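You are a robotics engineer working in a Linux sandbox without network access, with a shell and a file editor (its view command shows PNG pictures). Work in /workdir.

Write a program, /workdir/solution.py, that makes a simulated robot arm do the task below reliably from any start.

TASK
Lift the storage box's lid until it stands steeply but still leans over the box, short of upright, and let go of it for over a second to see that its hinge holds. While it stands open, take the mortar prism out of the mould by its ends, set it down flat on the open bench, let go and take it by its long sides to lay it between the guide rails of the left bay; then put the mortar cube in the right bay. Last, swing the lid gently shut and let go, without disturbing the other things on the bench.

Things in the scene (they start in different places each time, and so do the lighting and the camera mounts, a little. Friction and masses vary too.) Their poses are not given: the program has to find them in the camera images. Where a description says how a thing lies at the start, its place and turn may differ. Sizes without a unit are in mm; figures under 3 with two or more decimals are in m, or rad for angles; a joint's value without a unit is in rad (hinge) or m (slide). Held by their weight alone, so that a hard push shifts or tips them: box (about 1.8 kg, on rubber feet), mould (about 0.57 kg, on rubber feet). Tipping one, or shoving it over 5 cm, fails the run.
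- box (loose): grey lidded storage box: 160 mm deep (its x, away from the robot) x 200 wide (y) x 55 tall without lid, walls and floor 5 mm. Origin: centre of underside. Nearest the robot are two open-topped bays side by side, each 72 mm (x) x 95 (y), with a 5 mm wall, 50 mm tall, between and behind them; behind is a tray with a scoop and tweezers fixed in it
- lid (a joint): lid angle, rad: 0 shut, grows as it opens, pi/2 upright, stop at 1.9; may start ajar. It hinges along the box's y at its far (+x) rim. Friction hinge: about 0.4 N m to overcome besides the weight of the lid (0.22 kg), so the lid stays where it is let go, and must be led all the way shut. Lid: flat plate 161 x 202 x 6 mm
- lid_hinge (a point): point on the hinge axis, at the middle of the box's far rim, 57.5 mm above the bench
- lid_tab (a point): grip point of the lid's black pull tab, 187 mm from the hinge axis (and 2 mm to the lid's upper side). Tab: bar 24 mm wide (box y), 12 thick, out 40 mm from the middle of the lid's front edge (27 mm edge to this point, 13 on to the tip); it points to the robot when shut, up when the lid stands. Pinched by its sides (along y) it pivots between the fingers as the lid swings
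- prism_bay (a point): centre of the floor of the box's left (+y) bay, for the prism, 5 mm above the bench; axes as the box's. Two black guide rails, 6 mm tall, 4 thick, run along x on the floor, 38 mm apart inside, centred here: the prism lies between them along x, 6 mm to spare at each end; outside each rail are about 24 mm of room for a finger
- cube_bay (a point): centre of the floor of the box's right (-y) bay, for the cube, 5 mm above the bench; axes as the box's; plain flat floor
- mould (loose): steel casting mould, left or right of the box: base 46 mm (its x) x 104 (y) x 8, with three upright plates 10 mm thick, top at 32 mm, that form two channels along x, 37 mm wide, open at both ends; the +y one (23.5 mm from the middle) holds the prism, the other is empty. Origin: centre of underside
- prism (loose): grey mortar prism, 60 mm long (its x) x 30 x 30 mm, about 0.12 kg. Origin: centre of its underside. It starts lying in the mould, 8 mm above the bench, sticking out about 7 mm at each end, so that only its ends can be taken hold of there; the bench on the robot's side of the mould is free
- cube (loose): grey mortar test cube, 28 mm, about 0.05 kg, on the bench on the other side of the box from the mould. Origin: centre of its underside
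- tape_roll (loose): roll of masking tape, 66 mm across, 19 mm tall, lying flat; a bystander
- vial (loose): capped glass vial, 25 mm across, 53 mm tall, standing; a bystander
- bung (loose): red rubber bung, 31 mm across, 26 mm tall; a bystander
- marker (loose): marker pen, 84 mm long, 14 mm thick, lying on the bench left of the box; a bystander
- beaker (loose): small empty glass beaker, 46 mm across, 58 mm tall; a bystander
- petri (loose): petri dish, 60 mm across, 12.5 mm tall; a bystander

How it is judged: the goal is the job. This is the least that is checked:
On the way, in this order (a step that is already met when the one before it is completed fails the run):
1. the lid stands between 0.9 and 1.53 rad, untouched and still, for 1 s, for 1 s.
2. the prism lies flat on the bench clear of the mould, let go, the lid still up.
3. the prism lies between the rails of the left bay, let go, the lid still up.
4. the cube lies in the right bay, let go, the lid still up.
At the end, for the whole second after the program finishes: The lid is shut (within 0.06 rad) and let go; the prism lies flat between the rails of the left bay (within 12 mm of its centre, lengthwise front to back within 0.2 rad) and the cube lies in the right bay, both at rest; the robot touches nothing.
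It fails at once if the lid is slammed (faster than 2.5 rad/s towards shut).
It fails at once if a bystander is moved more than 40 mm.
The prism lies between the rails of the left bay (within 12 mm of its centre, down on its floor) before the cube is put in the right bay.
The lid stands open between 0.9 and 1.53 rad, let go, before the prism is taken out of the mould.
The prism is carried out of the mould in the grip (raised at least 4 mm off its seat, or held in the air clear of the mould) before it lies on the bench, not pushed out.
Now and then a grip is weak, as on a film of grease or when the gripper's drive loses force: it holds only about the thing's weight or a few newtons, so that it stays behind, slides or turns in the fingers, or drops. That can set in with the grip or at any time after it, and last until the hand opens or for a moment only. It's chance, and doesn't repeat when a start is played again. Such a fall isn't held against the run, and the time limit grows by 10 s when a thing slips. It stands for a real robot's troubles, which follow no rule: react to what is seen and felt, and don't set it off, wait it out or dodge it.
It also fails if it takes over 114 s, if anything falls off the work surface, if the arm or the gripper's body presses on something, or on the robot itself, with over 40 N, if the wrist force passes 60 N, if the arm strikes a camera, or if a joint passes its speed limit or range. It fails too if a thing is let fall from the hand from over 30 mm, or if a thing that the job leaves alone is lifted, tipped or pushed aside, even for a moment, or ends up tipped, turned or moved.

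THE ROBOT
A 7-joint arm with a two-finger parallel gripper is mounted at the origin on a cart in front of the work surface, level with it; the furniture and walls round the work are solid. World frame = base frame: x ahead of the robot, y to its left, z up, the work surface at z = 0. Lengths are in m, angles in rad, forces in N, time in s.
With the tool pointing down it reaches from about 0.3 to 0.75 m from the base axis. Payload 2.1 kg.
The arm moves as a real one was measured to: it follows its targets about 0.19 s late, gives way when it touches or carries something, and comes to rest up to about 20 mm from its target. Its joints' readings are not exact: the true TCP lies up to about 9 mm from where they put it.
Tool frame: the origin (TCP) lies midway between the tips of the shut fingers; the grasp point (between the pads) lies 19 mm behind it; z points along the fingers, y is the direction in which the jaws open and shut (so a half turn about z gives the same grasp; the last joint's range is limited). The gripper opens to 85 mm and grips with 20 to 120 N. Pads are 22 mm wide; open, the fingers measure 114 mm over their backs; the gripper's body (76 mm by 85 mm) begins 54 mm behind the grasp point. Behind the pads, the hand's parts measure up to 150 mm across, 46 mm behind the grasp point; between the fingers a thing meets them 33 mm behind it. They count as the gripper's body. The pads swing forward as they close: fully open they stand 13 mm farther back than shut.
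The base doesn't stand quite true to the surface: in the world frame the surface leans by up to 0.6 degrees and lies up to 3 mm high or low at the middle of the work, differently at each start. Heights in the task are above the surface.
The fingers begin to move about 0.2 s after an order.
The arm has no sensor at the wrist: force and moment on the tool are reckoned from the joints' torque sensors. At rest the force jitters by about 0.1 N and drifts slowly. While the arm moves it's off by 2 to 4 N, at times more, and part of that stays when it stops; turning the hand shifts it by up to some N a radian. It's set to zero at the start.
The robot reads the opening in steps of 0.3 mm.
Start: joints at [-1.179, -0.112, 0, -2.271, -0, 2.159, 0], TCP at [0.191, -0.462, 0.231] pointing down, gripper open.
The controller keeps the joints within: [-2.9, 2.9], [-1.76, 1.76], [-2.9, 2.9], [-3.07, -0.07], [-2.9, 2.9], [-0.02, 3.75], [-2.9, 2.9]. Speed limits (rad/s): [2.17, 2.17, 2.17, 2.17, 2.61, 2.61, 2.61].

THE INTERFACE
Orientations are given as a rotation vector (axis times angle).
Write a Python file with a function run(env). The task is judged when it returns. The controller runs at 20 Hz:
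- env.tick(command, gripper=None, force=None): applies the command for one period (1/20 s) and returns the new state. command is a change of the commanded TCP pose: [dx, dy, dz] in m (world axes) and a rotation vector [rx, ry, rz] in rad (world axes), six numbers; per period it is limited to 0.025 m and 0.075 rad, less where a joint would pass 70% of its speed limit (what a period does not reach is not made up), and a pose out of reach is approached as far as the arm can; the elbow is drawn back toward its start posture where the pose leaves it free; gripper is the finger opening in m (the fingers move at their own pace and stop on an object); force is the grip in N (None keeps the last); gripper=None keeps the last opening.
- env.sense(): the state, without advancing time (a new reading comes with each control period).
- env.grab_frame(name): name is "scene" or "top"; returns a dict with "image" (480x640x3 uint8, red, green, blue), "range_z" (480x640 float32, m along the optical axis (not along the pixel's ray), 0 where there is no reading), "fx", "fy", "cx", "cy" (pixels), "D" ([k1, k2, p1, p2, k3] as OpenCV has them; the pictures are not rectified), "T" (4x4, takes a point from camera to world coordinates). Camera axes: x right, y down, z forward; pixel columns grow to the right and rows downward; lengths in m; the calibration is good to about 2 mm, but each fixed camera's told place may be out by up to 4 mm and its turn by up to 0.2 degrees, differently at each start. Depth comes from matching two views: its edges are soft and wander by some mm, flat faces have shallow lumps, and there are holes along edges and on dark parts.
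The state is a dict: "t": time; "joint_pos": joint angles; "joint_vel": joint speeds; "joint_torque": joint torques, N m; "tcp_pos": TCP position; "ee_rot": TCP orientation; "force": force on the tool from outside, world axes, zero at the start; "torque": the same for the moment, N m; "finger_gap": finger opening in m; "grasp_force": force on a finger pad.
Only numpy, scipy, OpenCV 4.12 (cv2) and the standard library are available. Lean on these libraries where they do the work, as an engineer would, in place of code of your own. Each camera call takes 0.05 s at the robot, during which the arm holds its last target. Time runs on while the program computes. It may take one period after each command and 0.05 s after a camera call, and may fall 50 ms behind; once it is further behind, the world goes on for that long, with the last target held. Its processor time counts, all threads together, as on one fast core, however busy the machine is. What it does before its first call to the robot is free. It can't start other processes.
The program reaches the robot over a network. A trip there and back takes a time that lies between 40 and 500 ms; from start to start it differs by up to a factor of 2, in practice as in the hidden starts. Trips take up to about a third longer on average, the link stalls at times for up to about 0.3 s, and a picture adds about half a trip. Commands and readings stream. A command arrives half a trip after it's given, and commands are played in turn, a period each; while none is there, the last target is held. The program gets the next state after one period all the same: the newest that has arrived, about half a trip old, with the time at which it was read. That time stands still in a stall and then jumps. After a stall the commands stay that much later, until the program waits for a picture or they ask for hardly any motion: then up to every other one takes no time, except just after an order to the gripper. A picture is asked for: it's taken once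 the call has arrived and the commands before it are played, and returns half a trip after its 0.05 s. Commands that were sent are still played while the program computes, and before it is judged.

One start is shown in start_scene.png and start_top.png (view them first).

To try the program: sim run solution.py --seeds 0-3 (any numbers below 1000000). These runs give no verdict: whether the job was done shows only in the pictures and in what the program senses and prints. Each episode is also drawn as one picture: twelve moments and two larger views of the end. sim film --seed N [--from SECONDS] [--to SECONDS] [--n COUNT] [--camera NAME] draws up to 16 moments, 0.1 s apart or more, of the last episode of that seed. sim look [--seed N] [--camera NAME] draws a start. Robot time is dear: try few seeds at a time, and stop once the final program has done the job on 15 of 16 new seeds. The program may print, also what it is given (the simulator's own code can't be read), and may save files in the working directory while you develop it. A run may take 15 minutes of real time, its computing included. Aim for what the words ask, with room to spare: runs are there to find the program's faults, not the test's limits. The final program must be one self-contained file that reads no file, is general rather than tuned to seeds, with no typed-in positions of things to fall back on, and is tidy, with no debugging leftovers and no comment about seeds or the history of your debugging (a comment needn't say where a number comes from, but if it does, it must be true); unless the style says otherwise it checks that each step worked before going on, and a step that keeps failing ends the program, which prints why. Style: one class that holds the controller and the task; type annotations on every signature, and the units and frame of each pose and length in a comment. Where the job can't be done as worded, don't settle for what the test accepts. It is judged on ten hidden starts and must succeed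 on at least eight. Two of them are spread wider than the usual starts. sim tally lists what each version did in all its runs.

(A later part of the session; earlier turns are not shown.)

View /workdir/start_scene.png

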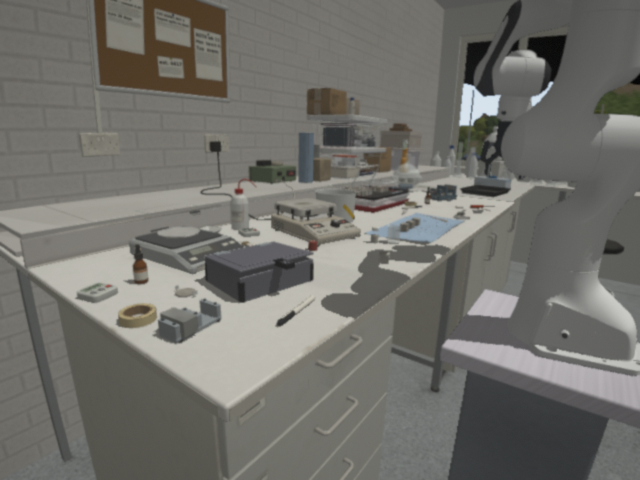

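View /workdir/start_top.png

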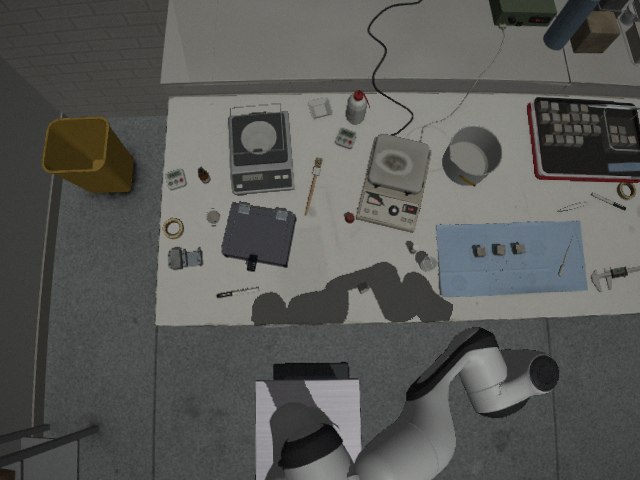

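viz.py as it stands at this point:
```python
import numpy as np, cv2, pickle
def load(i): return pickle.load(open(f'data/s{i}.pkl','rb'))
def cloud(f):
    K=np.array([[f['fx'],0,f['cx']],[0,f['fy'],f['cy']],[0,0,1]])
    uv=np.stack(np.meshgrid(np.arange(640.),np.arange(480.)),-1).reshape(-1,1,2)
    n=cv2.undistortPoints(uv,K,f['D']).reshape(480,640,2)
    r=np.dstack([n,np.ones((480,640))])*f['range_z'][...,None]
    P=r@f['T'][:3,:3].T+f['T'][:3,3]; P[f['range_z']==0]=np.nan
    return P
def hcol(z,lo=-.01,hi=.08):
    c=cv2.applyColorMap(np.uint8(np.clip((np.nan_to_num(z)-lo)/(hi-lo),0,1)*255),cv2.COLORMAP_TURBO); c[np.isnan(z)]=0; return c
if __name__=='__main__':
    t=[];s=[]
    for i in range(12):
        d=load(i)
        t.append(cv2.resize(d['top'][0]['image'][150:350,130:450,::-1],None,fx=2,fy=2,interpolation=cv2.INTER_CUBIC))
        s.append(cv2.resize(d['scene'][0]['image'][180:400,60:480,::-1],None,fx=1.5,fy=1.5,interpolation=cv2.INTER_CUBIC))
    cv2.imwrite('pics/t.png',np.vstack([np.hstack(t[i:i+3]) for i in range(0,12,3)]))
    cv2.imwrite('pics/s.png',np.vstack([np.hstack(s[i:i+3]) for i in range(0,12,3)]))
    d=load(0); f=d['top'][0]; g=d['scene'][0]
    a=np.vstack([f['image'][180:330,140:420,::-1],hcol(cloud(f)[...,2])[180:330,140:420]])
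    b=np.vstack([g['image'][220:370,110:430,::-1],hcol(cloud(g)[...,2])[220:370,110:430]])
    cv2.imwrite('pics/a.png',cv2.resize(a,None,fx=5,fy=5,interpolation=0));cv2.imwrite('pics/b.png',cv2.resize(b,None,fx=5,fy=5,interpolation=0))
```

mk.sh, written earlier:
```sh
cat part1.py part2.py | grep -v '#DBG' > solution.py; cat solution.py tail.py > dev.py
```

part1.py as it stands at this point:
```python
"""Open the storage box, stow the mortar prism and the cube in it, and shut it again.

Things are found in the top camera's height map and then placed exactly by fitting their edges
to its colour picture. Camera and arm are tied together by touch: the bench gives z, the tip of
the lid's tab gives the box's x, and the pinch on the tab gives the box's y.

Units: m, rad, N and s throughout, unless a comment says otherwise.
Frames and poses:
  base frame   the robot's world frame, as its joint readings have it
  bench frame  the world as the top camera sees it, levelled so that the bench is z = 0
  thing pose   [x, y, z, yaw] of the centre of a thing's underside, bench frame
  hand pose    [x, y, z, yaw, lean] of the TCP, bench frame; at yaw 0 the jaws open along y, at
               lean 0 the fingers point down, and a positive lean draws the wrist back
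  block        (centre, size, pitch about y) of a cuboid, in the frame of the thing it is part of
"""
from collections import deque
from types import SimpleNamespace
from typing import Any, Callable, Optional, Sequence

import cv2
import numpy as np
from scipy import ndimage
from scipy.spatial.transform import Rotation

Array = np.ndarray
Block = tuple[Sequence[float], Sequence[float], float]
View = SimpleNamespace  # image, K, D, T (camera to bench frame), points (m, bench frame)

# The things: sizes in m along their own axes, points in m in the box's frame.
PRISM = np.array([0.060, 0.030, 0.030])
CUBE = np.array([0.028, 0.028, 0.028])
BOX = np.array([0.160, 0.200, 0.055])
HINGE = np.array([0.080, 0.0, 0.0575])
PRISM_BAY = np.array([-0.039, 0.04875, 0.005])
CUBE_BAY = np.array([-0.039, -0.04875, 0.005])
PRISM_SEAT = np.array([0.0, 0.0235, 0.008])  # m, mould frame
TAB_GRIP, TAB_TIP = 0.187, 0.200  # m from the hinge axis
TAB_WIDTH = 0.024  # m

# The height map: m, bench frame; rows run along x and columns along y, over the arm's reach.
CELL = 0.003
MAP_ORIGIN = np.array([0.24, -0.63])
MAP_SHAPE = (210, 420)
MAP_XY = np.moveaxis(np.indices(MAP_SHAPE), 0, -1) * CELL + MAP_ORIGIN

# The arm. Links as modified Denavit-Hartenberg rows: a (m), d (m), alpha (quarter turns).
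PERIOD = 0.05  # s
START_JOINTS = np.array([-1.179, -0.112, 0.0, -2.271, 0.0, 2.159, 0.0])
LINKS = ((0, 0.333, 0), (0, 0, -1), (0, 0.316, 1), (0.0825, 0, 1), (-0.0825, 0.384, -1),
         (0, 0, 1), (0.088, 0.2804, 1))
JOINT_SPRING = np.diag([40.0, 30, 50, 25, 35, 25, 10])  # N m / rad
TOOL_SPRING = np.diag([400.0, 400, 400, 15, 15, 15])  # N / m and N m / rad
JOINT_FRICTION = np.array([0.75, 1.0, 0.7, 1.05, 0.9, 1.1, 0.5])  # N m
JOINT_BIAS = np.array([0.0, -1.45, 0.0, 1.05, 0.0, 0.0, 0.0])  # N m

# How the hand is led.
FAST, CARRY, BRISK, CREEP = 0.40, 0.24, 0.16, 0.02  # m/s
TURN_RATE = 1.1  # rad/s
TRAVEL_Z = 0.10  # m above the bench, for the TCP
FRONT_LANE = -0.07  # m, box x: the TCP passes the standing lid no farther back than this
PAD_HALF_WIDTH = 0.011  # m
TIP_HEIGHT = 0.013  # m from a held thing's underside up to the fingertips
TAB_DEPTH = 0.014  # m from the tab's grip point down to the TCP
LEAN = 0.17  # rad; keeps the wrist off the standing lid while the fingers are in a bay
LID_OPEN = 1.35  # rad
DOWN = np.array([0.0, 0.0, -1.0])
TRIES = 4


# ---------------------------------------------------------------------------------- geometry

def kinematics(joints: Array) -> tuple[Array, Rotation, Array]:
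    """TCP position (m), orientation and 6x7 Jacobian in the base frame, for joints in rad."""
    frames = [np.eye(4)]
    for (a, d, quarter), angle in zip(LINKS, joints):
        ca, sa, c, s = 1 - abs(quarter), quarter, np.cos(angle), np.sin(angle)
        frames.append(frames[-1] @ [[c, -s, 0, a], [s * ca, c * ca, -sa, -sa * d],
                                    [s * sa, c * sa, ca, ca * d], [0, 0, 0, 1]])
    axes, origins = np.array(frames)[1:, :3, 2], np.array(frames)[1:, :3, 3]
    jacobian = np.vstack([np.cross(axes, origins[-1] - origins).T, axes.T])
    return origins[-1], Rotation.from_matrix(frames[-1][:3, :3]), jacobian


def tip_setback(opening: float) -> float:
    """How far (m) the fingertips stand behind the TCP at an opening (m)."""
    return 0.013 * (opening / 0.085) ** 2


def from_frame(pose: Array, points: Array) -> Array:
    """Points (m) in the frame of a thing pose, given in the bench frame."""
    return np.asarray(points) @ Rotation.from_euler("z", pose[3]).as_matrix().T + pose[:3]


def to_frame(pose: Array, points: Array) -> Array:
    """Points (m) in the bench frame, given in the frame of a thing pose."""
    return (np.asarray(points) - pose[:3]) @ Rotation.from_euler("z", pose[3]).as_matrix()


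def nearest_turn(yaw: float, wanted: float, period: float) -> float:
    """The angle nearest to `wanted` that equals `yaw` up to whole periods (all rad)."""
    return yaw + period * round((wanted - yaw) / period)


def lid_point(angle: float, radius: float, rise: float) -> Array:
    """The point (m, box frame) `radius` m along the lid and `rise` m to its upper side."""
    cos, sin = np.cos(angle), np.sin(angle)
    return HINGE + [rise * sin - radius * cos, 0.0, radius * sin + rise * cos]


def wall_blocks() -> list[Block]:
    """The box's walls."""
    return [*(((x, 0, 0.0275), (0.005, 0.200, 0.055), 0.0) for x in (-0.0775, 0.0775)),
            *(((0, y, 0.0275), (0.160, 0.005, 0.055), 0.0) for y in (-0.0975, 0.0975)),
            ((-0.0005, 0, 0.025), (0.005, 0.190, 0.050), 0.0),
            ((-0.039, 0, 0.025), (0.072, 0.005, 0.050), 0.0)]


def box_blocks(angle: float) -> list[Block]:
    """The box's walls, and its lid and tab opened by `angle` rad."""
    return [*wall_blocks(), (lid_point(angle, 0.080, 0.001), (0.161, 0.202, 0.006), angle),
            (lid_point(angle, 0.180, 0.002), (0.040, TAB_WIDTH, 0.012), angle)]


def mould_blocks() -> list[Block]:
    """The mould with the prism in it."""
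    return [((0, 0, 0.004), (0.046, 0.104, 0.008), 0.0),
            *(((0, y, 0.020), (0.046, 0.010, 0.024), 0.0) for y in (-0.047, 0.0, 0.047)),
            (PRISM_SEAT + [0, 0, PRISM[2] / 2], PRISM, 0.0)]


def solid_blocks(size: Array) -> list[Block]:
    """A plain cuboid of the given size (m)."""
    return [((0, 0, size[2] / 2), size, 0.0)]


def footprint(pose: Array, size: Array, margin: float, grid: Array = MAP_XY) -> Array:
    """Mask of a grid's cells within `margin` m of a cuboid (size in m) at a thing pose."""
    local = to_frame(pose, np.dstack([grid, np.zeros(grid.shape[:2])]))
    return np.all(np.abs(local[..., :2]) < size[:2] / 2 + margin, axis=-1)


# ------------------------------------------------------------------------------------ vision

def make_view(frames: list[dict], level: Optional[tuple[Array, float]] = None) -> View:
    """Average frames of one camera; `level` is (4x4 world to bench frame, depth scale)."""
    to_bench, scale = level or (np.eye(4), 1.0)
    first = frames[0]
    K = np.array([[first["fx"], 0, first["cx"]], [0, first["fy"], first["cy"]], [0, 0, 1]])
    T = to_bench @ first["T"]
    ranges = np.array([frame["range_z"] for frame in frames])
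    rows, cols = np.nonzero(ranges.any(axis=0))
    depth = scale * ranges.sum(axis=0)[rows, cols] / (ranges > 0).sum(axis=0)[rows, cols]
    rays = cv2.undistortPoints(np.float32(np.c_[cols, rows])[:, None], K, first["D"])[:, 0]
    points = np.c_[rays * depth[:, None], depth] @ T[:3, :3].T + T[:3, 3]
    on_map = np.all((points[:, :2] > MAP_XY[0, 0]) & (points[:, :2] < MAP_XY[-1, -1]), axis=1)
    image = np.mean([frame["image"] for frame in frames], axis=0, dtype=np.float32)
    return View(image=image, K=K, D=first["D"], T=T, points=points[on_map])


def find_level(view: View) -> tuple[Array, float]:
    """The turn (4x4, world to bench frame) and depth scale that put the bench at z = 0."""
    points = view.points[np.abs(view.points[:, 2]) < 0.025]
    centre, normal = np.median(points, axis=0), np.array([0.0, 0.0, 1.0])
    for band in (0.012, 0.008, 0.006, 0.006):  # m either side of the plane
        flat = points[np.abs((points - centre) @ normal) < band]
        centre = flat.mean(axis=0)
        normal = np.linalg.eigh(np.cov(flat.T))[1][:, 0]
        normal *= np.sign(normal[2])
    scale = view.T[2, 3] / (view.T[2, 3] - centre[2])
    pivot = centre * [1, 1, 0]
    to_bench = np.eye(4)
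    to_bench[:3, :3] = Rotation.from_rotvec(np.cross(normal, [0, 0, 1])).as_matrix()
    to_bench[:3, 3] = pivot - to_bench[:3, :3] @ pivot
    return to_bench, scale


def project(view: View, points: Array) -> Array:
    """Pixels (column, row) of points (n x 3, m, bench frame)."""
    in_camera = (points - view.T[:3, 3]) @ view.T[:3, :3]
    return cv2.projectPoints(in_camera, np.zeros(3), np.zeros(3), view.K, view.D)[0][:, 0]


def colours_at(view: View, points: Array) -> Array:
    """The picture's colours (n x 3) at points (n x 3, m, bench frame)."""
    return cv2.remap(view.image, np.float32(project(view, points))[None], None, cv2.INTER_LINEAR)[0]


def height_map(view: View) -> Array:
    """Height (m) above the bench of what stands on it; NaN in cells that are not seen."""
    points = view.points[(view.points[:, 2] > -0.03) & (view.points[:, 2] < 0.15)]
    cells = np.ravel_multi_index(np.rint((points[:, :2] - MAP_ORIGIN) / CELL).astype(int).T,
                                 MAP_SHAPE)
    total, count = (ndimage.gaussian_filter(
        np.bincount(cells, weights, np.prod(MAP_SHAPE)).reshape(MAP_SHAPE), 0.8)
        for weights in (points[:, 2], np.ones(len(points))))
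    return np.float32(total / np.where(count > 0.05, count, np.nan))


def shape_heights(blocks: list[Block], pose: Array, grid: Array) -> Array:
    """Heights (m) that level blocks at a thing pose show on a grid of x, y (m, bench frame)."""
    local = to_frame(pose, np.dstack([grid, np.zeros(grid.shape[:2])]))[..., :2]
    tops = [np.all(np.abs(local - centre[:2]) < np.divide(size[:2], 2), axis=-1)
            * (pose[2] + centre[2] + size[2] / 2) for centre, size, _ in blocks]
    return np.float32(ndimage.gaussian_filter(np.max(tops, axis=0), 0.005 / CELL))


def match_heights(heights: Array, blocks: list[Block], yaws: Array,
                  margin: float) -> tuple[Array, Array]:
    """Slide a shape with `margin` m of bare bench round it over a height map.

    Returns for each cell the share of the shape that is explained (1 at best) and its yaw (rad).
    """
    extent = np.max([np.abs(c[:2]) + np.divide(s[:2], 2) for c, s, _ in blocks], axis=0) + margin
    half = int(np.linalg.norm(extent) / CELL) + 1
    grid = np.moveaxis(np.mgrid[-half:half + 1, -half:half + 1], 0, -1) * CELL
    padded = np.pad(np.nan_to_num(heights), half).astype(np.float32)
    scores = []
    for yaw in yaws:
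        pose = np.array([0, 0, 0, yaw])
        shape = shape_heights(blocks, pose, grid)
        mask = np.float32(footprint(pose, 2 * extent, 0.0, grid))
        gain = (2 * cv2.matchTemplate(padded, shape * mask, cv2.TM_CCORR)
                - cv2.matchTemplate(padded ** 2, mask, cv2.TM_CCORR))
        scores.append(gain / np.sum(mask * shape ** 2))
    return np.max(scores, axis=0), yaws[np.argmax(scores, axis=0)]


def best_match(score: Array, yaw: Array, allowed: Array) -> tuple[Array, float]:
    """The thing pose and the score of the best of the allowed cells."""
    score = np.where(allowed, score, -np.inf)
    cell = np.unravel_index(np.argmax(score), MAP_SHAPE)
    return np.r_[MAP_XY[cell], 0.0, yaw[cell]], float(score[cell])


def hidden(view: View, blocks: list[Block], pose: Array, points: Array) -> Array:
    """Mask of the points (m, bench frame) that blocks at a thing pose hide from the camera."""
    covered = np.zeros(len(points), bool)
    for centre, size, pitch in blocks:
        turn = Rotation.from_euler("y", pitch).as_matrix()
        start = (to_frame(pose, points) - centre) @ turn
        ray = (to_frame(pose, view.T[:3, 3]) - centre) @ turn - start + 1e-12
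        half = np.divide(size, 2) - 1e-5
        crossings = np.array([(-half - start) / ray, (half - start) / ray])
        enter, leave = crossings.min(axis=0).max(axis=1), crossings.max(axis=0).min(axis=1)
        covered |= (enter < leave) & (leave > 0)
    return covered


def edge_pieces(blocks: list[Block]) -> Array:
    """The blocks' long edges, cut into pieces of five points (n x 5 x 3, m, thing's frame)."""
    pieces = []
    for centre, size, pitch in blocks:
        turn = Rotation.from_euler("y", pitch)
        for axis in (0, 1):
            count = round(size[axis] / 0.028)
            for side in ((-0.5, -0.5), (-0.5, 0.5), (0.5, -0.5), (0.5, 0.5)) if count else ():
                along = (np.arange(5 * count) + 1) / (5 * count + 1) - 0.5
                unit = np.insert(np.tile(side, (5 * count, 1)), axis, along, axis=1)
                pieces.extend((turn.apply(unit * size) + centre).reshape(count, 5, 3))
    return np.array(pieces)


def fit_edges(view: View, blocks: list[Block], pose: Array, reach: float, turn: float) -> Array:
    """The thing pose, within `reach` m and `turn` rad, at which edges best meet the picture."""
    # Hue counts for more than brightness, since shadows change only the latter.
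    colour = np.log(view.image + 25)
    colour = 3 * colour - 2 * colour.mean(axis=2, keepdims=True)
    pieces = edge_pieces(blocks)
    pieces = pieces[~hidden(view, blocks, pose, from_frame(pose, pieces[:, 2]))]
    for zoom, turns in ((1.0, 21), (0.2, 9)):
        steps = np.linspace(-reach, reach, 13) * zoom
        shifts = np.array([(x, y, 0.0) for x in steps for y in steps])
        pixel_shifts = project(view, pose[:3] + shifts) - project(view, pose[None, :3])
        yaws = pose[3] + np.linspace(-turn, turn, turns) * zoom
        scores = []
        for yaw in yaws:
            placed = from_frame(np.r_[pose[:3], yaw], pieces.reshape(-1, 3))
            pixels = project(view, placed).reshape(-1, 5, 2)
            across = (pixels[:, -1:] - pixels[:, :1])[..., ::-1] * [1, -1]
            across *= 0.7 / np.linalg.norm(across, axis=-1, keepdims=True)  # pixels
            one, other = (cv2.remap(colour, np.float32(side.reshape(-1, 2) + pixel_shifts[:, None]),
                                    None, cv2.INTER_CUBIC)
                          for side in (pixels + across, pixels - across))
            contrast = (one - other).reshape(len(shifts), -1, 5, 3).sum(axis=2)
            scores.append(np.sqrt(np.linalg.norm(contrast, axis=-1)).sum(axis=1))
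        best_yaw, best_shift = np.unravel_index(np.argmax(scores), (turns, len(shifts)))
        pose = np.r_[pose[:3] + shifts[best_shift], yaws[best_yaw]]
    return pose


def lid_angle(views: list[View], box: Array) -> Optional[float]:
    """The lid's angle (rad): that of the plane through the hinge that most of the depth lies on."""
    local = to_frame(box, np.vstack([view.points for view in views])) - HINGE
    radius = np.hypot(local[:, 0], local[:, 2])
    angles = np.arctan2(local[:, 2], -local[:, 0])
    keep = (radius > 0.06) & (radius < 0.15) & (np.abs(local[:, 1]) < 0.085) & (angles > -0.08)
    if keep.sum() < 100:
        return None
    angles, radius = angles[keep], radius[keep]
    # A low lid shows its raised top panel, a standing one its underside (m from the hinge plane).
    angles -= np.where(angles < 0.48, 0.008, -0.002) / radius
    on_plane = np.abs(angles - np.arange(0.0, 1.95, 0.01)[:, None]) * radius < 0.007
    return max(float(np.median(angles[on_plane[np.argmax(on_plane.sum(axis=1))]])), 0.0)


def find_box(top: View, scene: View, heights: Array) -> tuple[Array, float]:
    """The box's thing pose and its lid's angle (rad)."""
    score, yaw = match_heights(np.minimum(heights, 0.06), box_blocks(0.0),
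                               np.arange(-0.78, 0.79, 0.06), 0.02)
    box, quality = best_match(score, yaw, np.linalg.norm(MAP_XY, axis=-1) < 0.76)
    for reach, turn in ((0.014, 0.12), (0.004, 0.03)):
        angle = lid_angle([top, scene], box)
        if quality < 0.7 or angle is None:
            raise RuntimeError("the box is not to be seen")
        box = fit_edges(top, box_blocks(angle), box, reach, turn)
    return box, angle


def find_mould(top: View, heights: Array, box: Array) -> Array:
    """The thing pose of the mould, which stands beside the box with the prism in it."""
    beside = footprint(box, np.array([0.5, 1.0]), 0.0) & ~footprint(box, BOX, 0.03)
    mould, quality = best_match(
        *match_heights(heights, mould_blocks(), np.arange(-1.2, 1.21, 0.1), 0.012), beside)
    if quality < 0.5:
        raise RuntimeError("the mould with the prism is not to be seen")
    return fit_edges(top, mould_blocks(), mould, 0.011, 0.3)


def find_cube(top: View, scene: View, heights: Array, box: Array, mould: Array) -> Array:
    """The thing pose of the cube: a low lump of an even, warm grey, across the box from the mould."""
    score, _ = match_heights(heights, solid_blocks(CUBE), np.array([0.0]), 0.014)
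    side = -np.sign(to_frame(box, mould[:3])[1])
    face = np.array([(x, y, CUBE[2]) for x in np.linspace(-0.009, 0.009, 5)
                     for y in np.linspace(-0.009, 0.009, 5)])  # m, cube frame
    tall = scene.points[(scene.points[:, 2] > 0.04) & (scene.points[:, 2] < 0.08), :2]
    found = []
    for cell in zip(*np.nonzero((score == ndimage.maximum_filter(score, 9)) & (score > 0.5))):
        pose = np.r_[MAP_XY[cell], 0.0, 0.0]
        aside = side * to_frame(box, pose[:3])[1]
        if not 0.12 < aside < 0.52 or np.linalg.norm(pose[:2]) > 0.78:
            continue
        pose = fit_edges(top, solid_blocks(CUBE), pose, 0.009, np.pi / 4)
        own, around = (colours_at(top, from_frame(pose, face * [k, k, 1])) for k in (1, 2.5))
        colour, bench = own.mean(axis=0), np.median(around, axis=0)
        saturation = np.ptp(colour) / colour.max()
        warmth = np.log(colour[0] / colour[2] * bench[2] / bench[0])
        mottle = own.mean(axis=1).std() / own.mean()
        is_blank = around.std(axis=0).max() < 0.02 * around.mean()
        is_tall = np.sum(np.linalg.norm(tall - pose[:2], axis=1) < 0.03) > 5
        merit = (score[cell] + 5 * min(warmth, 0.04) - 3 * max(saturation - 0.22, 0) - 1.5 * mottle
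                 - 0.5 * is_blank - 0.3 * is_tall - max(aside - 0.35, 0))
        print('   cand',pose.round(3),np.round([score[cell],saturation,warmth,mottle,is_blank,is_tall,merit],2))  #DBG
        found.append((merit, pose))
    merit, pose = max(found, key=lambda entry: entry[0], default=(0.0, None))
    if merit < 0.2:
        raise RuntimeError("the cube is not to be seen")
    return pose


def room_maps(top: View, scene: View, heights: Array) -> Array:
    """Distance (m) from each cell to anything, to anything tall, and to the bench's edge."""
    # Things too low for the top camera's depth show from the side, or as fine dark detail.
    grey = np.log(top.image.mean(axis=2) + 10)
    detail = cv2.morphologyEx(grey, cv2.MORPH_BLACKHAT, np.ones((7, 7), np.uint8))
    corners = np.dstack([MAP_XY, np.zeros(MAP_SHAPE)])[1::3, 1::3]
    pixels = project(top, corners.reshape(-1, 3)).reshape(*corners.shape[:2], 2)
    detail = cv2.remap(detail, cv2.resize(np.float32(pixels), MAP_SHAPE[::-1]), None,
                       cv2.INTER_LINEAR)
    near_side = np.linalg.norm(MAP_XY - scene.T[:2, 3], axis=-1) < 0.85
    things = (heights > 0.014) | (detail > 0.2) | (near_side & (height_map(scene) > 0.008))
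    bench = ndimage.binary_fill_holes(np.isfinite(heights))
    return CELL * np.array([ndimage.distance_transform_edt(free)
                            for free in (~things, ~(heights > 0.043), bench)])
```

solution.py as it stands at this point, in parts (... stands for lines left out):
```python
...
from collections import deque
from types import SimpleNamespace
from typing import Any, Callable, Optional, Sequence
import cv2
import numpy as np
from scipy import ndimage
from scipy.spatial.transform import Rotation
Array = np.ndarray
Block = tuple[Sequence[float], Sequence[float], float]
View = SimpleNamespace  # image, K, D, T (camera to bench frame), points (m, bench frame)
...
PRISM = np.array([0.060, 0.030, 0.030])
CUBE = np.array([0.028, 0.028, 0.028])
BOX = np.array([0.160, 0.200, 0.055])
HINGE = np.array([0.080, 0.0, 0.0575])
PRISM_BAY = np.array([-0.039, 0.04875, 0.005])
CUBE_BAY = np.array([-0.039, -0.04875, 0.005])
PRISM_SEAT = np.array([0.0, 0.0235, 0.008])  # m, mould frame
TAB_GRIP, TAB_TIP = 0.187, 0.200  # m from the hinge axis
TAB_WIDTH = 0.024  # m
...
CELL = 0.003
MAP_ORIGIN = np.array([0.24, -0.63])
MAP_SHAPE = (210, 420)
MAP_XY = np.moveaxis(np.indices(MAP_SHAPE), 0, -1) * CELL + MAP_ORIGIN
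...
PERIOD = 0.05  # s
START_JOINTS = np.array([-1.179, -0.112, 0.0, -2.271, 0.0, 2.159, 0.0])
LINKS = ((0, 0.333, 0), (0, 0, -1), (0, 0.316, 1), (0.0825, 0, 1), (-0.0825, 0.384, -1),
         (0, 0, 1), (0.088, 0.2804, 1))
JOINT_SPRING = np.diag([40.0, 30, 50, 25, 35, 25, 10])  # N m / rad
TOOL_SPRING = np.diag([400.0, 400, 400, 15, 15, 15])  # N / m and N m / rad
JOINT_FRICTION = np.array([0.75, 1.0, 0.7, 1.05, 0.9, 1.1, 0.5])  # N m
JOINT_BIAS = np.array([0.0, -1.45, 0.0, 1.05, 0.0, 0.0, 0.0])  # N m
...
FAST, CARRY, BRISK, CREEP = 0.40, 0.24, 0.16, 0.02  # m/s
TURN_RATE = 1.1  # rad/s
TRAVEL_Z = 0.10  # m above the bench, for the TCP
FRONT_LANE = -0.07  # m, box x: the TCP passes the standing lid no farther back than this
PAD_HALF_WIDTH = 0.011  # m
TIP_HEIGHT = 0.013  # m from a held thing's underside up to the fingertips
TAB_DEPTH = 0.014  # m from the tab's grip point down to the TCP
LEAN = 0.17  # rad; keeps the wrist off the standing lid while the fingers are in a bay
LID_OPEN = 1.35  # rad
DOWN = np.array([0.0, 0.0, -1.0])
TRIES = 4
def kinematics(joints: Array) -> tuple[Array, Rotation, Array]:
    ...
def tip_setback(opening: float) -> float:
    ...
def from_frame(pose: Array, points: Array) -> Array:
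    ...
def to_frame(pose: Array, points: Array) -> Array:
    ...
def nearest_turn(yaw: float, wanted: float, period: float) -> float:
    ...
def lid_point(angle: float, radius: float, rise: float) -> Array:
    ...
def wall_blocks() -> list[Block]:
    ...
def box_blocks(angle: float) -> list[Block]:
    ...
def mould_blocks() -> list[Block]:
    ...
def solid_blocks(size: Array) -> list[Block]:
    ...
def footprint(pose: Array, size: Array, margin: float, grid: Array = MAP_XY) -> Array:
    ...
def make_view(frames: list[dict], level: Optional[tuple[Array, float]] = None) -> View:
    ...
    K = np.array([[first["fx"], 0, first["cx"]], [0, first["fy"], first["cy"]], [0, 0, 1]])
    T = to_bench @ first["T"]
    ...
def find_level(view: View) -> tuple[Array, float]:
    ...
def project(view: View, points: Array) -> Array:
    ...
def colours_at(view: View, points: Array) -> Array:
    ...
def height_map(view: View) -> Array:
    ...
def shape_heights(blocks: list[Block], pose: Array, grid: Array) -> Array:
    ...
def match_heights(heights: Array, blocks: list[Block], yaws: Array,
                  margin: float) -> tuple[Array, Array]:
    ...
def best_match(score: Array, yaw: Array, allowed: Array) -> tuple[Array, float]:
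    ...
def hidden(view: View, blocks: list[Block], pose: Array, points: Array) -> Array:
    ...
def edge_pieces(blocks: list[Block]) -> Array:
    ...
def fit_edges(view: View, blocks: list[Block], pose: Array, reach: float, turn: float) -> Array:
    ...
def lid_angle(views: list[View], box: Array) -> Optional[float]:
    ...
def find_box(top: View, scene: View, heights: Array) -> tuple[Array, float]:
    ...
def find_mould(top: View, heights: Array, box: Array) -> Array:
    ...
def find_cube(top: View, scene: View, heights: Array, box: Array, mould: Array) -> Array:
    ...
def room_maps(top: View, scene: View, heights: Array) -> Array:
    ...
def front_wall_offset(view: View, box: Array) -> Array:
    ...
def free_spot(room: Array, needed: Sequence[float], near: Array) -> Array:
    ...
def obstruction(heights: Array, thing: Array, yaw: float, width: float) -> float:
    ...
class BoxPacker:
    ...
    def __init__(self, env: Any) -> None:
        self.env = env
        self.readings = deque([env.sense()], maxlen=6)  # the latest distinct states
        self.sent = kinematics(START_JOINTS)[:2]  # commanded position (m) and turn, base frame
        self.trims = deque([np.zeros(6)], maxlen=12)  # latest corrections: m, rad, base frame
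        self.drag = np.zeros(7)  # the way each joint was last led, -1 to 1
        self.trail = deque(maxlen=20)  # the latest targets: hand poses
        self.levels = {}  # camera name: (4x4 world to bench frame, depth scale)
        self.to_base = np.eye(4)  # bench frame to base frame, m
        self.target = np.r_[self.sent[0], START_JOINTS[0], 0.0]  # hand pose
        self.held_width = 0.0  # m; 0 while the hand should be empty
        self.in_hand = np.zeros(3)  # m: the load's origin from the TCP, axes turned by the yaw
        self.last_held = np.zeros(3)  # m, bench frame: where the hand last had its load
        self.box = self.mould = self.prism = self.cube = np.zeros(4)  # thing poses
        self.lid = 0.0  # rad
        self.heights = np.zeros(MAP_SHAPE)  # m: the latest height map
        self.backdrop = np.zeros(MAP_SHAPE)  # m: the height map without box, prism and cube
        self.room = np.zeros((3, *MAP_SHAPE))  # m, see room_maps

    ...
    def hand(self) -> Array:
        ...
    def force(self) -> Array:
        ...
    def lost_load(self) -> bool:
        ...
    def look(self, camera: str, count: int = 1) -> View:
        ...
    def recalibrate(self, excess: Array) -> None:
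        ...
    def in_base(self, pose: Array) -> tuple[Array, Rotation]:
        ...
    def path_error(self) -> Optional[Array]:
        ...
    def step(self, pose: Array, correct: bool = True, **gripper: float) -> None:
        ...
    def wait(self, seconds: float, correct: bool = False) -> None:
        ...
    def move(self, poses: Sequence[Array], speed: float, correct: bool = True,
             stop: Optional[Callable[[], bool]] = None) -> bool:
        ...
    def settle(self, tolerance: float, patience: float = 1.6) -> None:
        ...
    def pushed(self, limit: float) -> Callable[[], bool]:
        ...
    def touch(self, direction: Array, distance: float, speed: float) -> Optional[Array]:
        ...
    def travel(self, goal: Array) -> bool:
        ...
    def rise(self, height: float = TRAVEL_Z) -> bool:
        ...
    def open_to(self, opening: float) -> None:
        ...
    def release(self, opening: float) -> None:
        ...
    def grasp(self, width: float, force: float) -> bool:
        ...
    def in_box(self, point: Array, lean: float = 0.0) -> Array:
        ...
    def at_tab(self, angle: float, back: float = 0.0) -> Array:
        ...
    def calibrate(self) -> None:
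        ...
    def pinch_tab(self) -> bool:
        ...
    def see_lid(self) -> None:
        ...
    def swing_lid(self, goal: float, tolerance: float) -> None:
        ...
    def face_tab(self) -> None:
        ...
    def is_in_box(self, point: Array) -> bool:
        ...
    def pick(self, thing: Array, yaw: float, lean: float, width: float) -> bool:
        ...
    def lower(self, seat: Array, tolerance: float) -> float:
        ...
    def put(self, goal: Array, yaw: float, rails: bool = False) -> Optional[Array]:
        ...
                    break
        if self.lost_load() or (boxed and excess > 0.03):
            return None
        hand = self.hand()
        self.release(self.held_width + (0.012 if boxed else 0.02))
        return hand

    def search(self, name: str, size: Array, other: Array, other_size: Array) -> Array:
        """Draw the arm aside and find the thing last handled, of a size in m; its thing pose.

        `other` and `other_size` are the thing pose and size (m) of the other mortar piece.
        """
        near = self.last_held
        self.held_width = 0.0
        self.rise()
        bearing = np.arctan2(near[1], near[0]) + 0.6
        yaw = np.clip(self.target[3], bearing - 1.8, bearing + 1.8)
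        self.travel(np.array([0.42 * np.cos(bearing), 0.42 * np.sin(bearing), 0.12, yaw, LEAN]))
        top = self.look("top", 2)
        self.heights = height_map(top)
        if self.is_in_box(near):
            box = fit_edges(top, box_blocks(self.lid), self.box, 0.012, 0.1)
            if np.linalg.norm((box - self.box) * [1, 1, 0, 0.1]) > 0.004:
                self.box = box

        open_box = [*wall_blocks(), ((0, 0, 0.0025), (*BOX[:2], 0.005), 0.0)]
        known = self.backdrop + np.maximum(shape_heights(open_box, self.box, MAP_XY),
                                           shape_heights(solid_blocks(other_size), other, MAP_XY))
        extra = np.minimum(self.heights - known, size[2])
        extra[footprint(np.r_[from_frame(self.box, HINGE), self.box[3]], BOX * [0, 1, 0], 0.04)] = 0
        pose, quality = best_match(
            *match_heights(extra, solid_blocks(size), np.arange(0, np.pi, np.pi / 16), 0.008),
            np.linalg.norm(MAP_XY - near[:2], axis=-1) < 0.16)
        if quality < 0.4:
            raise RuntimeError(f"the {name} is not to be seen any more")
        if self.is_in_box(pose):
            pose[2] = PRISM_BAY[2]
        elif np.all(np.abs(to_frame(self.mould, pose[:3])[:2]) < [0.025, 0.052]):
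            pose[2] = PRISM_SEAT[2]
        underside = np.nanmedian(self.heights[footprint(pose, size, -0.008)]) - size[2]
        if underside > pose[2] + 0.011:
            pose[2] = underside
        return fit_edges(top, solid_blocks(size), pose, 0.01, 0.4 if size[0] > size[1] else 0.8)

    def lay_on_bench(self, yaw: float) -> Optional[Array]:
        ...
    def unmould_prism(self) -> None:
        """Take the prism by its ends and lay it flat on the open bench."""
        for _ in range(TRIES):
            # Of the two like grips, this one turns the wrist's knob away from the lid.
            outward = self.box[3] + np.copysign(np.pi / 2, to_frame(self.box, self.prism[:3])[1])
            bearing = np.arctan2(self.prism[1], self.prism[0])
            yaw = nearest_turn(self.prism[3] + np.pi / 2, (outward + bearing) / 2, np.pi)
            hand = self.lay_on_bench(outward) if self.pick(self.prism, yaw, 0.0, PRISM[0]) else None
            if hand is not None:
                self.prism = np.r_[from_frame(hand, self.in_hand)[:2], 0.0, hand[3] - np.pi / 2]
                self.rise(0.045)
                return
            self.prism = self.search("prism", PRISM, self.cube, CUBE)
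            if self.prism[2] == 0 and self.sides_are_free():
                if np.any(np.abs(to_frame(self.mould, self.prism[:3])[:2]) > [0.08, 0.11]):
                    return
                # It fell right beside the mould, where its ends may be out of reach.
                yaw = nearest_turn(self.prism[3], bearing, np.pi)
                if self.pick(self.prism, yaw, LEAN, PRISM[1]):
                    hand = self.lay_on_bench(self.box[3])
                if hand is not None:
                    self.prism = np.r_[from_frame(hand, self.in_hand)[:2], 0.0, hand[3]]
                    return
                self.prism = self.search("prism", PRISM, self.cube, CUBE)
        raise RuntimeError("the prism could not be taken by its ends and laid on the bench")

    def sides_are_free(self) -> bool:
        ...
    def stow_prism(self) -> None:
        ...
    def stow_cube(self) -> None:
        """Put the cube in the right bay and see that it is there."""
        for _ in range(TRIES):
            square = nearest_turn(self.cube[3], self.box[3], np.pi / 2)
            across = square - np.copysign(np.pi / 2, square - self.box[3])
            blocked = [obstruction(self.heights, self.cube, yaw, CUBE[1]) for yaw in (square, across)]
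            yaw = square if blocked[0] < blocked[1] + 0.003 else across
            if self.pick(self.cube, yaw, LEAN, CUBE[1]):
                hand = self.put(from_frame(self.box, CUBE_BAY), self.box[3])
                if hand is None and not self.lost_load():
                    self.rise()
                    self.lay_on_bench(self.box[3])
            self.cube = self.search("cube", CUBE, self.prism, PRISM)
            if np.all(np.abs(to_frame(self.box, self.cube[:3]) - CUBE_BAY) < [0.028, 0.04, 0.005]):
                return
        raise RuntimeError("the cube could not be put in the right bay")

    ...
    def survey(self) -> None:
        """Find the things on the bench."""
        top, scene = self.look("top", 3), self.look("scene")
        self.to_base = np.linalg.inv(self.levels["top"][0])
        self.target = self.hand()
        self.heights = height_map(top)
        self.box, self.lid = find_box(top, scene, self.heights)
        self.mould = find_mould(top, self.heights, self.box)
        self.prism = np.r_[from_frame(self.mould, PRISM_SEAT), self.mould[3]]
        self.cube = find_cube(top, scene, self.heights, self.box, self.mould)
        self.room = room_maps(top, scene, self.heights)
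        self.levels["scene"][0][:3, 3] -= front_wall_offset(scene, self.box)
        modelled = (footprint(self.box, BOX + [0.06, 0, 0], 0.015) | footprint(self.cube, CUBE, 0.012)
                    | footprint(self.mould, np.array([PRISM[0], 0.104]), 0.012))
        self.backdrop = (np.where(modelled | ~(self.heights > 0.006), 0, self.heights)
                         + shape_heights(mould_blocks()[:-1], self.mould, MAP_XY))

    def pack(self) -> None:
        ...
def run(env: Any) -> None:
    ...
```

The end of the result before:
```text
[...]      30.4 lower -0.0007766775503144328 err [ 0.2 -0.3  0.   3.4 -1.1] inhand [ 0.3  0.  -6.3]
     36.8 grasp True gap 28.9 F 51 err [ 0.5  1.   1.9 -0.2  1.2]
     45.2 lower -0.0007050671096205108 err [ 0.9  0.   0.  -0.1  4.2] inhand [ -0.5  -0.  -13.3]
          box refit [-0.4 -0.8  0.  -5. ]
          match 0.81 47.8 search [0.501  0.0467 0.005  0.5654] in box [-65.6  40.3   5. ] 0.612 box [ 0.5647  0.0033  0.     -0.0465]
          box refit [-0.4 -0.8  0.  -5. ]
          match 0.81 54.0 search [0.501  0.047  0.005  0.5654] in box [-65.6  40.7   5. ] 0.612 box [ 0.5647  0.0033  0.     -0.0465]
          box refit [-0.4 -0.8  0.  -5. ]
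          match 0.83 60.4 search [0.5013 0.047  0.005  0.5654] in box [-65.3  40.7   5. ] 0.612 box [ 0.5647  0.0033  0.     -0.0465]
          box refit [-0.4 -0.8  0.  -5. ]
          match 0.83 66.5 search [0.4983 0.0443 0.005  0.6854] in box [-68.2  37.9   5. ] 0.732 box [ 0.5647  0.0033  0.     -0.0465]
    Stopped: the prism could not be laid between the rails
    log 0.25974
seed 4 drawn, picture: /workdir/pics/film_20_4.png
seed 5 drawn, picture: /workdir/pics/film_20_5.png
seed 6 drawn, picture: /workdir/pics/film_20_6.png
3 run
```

```bash
cd /workdir; cat > sheet.py <<'E'
import sys,pickle
from solution import *
from viz import hcol
def looks(k):
    d=pickle.load(open(f'data/r_{k}.pkl','rb'));F=d['F'][4:];V=[];i=0
    while i<len(F)-1:
        if F[i][0]=='top' and F[i+1][0]=='top': V.append(make_view([F[i][2],F[i+1][2]],d['levels']['top']));i+=1
        i+=1
    return d,V
if __name__=='__main__':
  ims=[]
  for a in sys.argv[1:]:
    k,n=a.split(':');d,V=looks(k);v=V[int(n)]
    c=project(v,d['box'][None,:3]+[0,0,.03])[0].astype(int);i,j=np.int32((d['box'][:2]-MAP_ORIGIN)/CELL)
    ims.append(np.hstack([cv2.resize(np.uint8(np.clip(1.5*v.image[c[1]-45:c[1]+45,c[0]-45:c[0]+45,::-1],0,255)),(450,450),interpolation=2),cv2.resize(hcol(height_map(v))[i-45:i+45,j-45:j+45][::-1,::-1],(450,450))]))
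  cv2.imwrite('pics/b.png',np.vstack([np.hstack(ims[i:i+2]) for i in range(0,len(ims),2)]))
E
python sheet.py 0.24080:0 0.24080:1 0.25974:0 0.27526:0 0.25035:1 0.24687:1
```

View /workdir/pics/b.png

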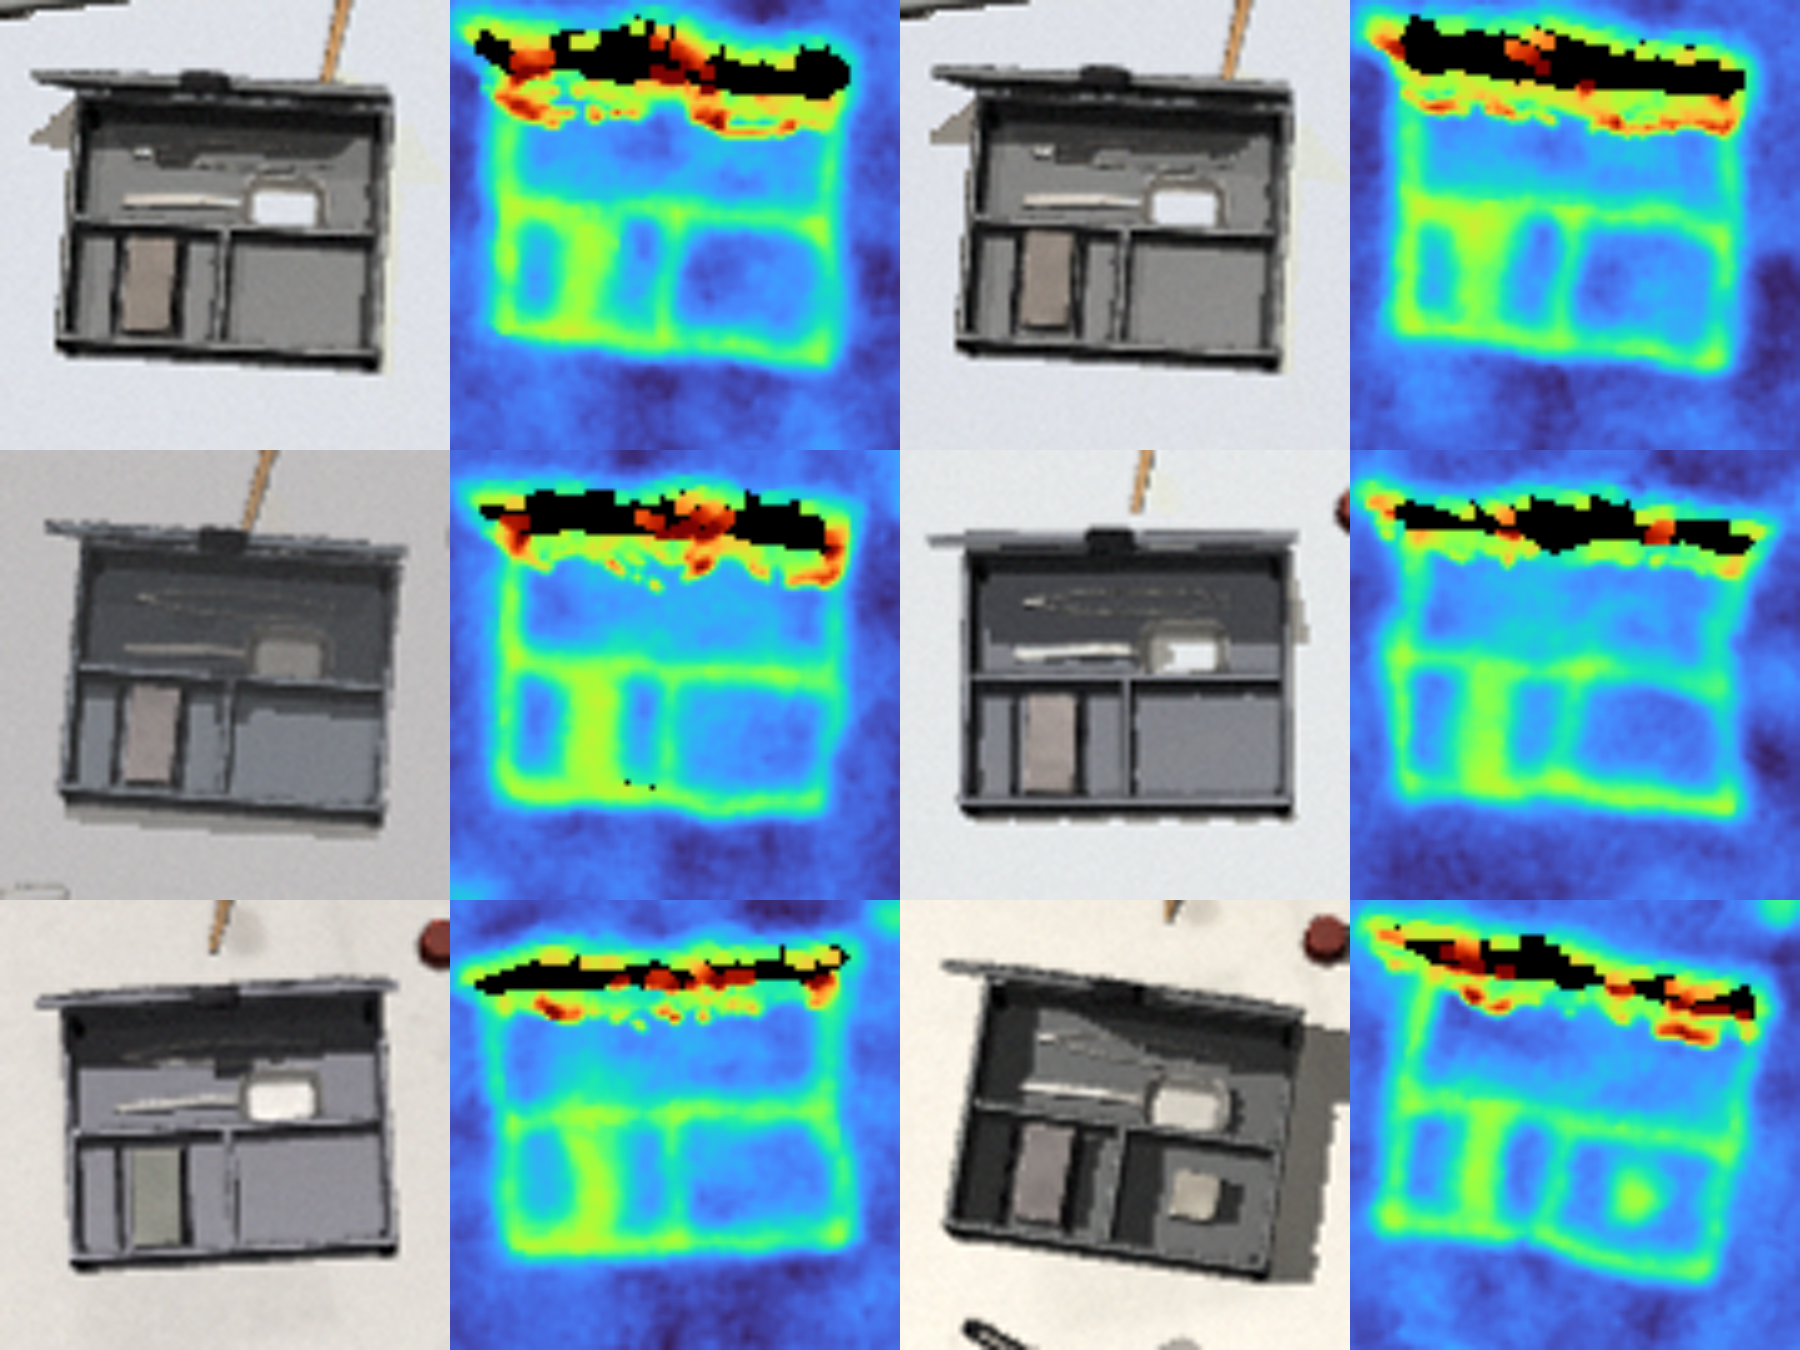

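```bash
cd /workdir; cat > ed.py <<'E'
def rep(s,a,b):
    assert a in s,a
    return s.replace(a,b)
def between(s,a,b,new): i=s.index(a);j=s.index(b,i);return s[:i]+new+s[j:]
E
python - <<'E'
from ed import *
s=open('part1.py').read()
s=rep(s,'def height_map(','''def face_colours(view: View, thing: Array, size: Array, spread: float = 0.65) -> Array:
    """Colours (n x 3) over `spread` times the top face of a cuboid (size in m) at a thing pose."""
    steps = np.linspace(-spread / 2, spread / 2, 5)
    points = from_frame(thing, np.array([(x, y, 1) for x in steps for y in steps]) * size)
    return cv2.remap(view.image, np.float32(project(view, points))[None], None, cv2.INTER_LINEAR)[0]


def hue_stressed(colours: Array) -> Array:
    """Log colours in which hue counts for more than brightness, which shadows change."""
    logs = np.log(colours + 25)
    return 3 * logs - 2 * logs.mean(axis=-1, keepdims=True)


def on_map(view: View, picture: Array, height: float) -> Array:
    """A picture from the view's camera, resampled to the map's cells at `height` m."""
    cells = np.dstack([MAP_XY, np.full(MAP_SHAPE, height)])[1::3, 1::3]
    pixels = np.float32(project(view, cells.reshape(-1, 3))).reshape(*cells.shape[:2], 2)
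    return cv2.remap(picture, cv2.resize(pixels, MAP_SHAPE[::-1]), None, cv2.INTER_LINEAR)


def height_map(''')
s=between(s,'def colours_at','def face_colours','')
s=rep(s,'    on_map = np.all','    inside = np.all').replace('points[on_map]','points[inside]')
s=between(s,'    # Hue counts for more','    pieces = edge_pieces','    colour = hue_stressed(view.image)\n')
s=between(s,'    face = np.array([(x, y, CUBE[2])','    tall =','')
s=rep(s,'(colours_at(top, from_frame(pose, face * [k, k, 1])) for k in (1, 2.5))','face_colours(top, pose, CUBE), face_colours(top, pose, CUBE, 1.6)')
s=between(s,'    detail = cv2.morph','    near_side','    detail = on_map(top, cv2.morphologyEx(grey, cv2.MORPH_BLACKHAT, np.ones((7, 7), np.uint8)), 0)\n')
s=rep(s,'''def match_heights(heights: Array, blocks: list[Block], yaws: Array,
                  margin: float) -> tuple[Array, Array]:''','''def match_heights(heights: Array, blocks: list[Block], yaws: Array, margin: float,
                  unlike: Optional[Array] = None) -> tuple[Array, Array]:''')
s=rep(s,'''(1 at best) and its yaw (rad).
''','''(1 at best) and its yaw (rad).
    The mean of the map `unlike` over the shape's top is taken off that share.
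''')
s=rep(s,'''shape ** 2))
''','''shape ** 2))
        if unlike is not None:
            face = np.float32(shape > 0.65 * shape.max())
            scores[-1] -= cv2.filter2D(unlike, -1, face / face.sum())
''')
s=rep(s,'def room_maps','''def find_again(top: View, extra: Array, size: Array, colour: Array, near: Array) -> Optional[Array]:
    """The rough thing pose of a cuboid of known size (m) and colour, if it is seen.

    `extra` is the height map less all that is known, and `near` a point (m, bench frame).
    """
    plan = on_map(top, hue_stressed(top.image), size[2] + 0.003)
    change = plan - hue_stressed(colour)
    change -= 0.6 * change.mean(axis=-1, keepdims=True)
    edges = ndimage.gaussian_gradient_magnitude(plan.mean(axis=-1), 0.7)
    unlike = np.minimum(2 * np.linalg.norm(change, axis=-1), 0.6) + np.minimum(4 * edges, 0.4)
    yaws = np.arange(0, np.pi if size[0] > size[1] else np.pi / 2, np.pi / 20)
    pose, quality = best_match(
        *match_heights(np.minimum(extra, size[2]), solid_blocks(size), yaws, 0.008, unlike),
        np.linalg.norm(MAP_XY - near[:2], axis=-1) < 0.17)
    stands_out = np.mean(extra[footprint(pose, size, -0.005)] > 0.01) > 0.5
    return pose if quality > 0 and stands_out else None


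def room_maps''')
s=rep(s,'PAD_HALF_WIDTH = 0.011  # m','FINGER_REACH = 0.009  # m from the TCP to what a finger\'s edge presses on: half a pad, less give')
open('part1.py','w').write(s)
s=open('part2.py').read().replace('PAD_HALF_WIDTH','FINGER_REACH')
s=between(s,'    def search(','        if self.is_in_box(pose):','''    def search(self, name: str) -> Array:
        """Draw the arm aside and look for the "prism" or "cube" last handled; its thing pose."""
        near = self.last_held
        self.held_width = 0.0
        self.rise()
        for aside in (0.6, 0.85):  # rad about the base axis
            bearing = min(np.arctan2(near[1], near[0]) + aside, 1.45)
            yaw = np.clip(self.target[3], bearing - 1.8, bearing + 1.8)
            self.travel(np.array([0.42 * np.cos(bearing), 0.42 * np.sin(bearing), 0.12, yaw, LEAN]))
            pose = self.locate(name, self.look("top", 2), near)
            if pose is not None:
                return pose
        raise RuntimeError(f"the {name} is not to be seen any more")

    def locate(self, name: str, top: View, near: Array) -> Optional[Array]:
        """The thing pose of the "prism" or "cube" near a point (m, bench frame), if it is seen."""
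        size, other, other_size = ((PRISM, self.cube, CUBE) if name == "prism"
                                   else (CUBE, self.prism, PRISM))
        self.heights = height_map(top)
        if self.is_in_box(near):
            box = fit_edges(top, box_blocks(self.lid), self.box, 0.012, 0.1)
            if np.linalg.norm((box - self.box) * [1, 1, 0, 0.1]) > 0.004:
                self.box = box

        open_box = [*wall_blocks(), ((0, 0, 0.0025), (*BOX[:2], 0.005), 0.0)]
        extra = self.heights - self.backdrop - np.maximum(
            shape_heights(open_box, self.box, MAP_XY),
            shape_heights(solid_blocks(other_size), other, MAP_XY))
        hinge = np.r_[from_frame(self.box, HINGE), self.box[3]]
        extra[footprint(hinge, BOX * [0, 1, 0], 0.04)] = 0
        pose = find_again(top, extra, size, self.colours[name], near)
        if pose is None:
            return None
''')
s=rep(s,'pose, 0.01, 0.4 if size[0] > size[1] else 0.8)','pose, 0.006, 0.25 if name == "prism" else 0.8)')
s=rep(s,'"prism", PRISM, self.cube, CUBE)','"prism")').replace('"cube", CUBE, self.prism, PRISM)','"cube")')
s=rep(s,'        self.lid = 0.0  # rad\n','        self.lid = 0.0  # rad\n        self.colours = {}  # "prism" and "cube": the top face\'s red, green and blue\n')
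s=rep(s,'        self.room = room_maps','''        self.colours = {"prism": np.median(face_colours(top, self.prism, PRISM), axis=0),
                        "cube": np.median(face_colours(top, self.cube, CUBE), axis=0)}
        self.room = room_maps''')
open('part2.py','w').write(s)
E
sh mk.sh; cat > tl.py <<'E'
import glob,sys,solution as S
from sheet import *
bm=S.best_match
def b(s,y,a):
    r=bm(s,y,a);r2=bm(s,y,a&(np.linalg.norm(MAP_XY-r[0][:2],axis=-1)>.018));S.last=(round(r[1],2),round(r2[1],2));return r
S.best_match=b
for f in sorted(glob.glob('data/r_*.pkl')):
    k=f[7:-4]
    if sys.argv[1:] and k not in sys.argv: continue
    d,V=looks(k);it=iter(d['F'])
    o=BoxPacker(SimpleNamespace(sense=lambda:d['L'][0][0],grab_frame=lambda n:next(it)[2]));o.survey();o.lid=1.35
    def show(n,v,near):
        p=o.locate(n,v,near);print(k,n,S.last,None if p is None else ((to_frame(o.box,p[:3])*1e3).round(1),round(float(nearest_turn(p[3]-o.box[3],0,np.pi)),2)));return p
    if k in('0.27698','0.25035'): show('prism',V.pop(0),np.array([.39,-.24,0]))
    for v in V[:-1]: o.prism=show('prism',v,from_frame(o.box,PRISM_BAY))
    show('cube',V[-1],from_frame(o.box,CUBE_BAY));print('   (absent)',end=' ');show('cube',V[0],from_frame(o.box,CUBE_BAY))
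E
python tl.py
```

```text
0.24080 prism (0.57, 0.32) (array([-36.3,  48.7,   5. ]), 0.0)
0.24080 prism (0.54, 0.35) (array([-33.4,  50. ,   5. ]), 0.04)
0.24080 prism (0.6, 0.35) (array([-33.5,  48.7,   5. ]), 0.0)
0.24080 cube (0.66, -0.08) (array([-33.6, -49.4,   5. ]), 0.05)
   (absent) 0.24080 cube (-0.08, -0.08) None
0.24687 prism (0.71, 0.44) (array([-35.6,  49.8,   5. ]), 0.01)
0.24687 cube (0.67, -0.01) (array([-36.3, -47.5,   5. ]), 1.54)
   (absent) 0.24687 cube (0.01, -0.09) None
0.25035 prism (0.79, 0.44) (array([-161.9, -242.3,    0. ]), -0.01)
0.25035 prism (0.65, 0.34) (array([-38.1,  47. ,   5. ]), -0.01)
0.25035 cube (0.74, 0.11) (array([-34.6, -51. ,   5. ]), -0.04)
   (absent) 0.25035 cube (0.09, 0.09) None
0.25974 prism (0.55, 0.33) (array([-37.2,  48.8,   5. ]), -0.02)
0.25974 prism (0.57, 0.33) (array([-37.2,  48.8,   5. ]), -0.02)
0.25974 prism (0.59, 0.33) (array([-37.2,  48.8,   5. ]), -0.02)
0.25974 cube (0.06, 0.05) None
   (absent) 0.25974 cube (0.1, 0.01) None
0.26295 prism (0.64, 0.32) (array([-39.2,  47. ,   5. ]), 0.0)
0.26295 cube (0.66, 0.05) (array([-34.9, -52.3,   5. ]), 0.0)
   (absent) 0.26295 cube (0.06, -0.01) None
0.27526 prism (0.68, 0.37) (array([-38.4,  49.8,   5. ]), -0.01)
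0.27526 cube (0.7, -0.08) (array([-35.1, -49.6,   5. ]), -0.06)
   (absent) 0.27526 cube (-0.06, -0.07) None
0.27698 prism (0.74, 0.36) (array([-235.4, -255.6,    0. ]), -0.03)
0.27698 prism (0.63, 0.33) (array([-34.6,  49.4,   5. ]), -0.04)
0.27698 cube (0.63, 0.08) (array([-35.4, -47.3,   5. ]), -0.0)
   (absent) 0.27698 cube (0.13, 0.13) None
```

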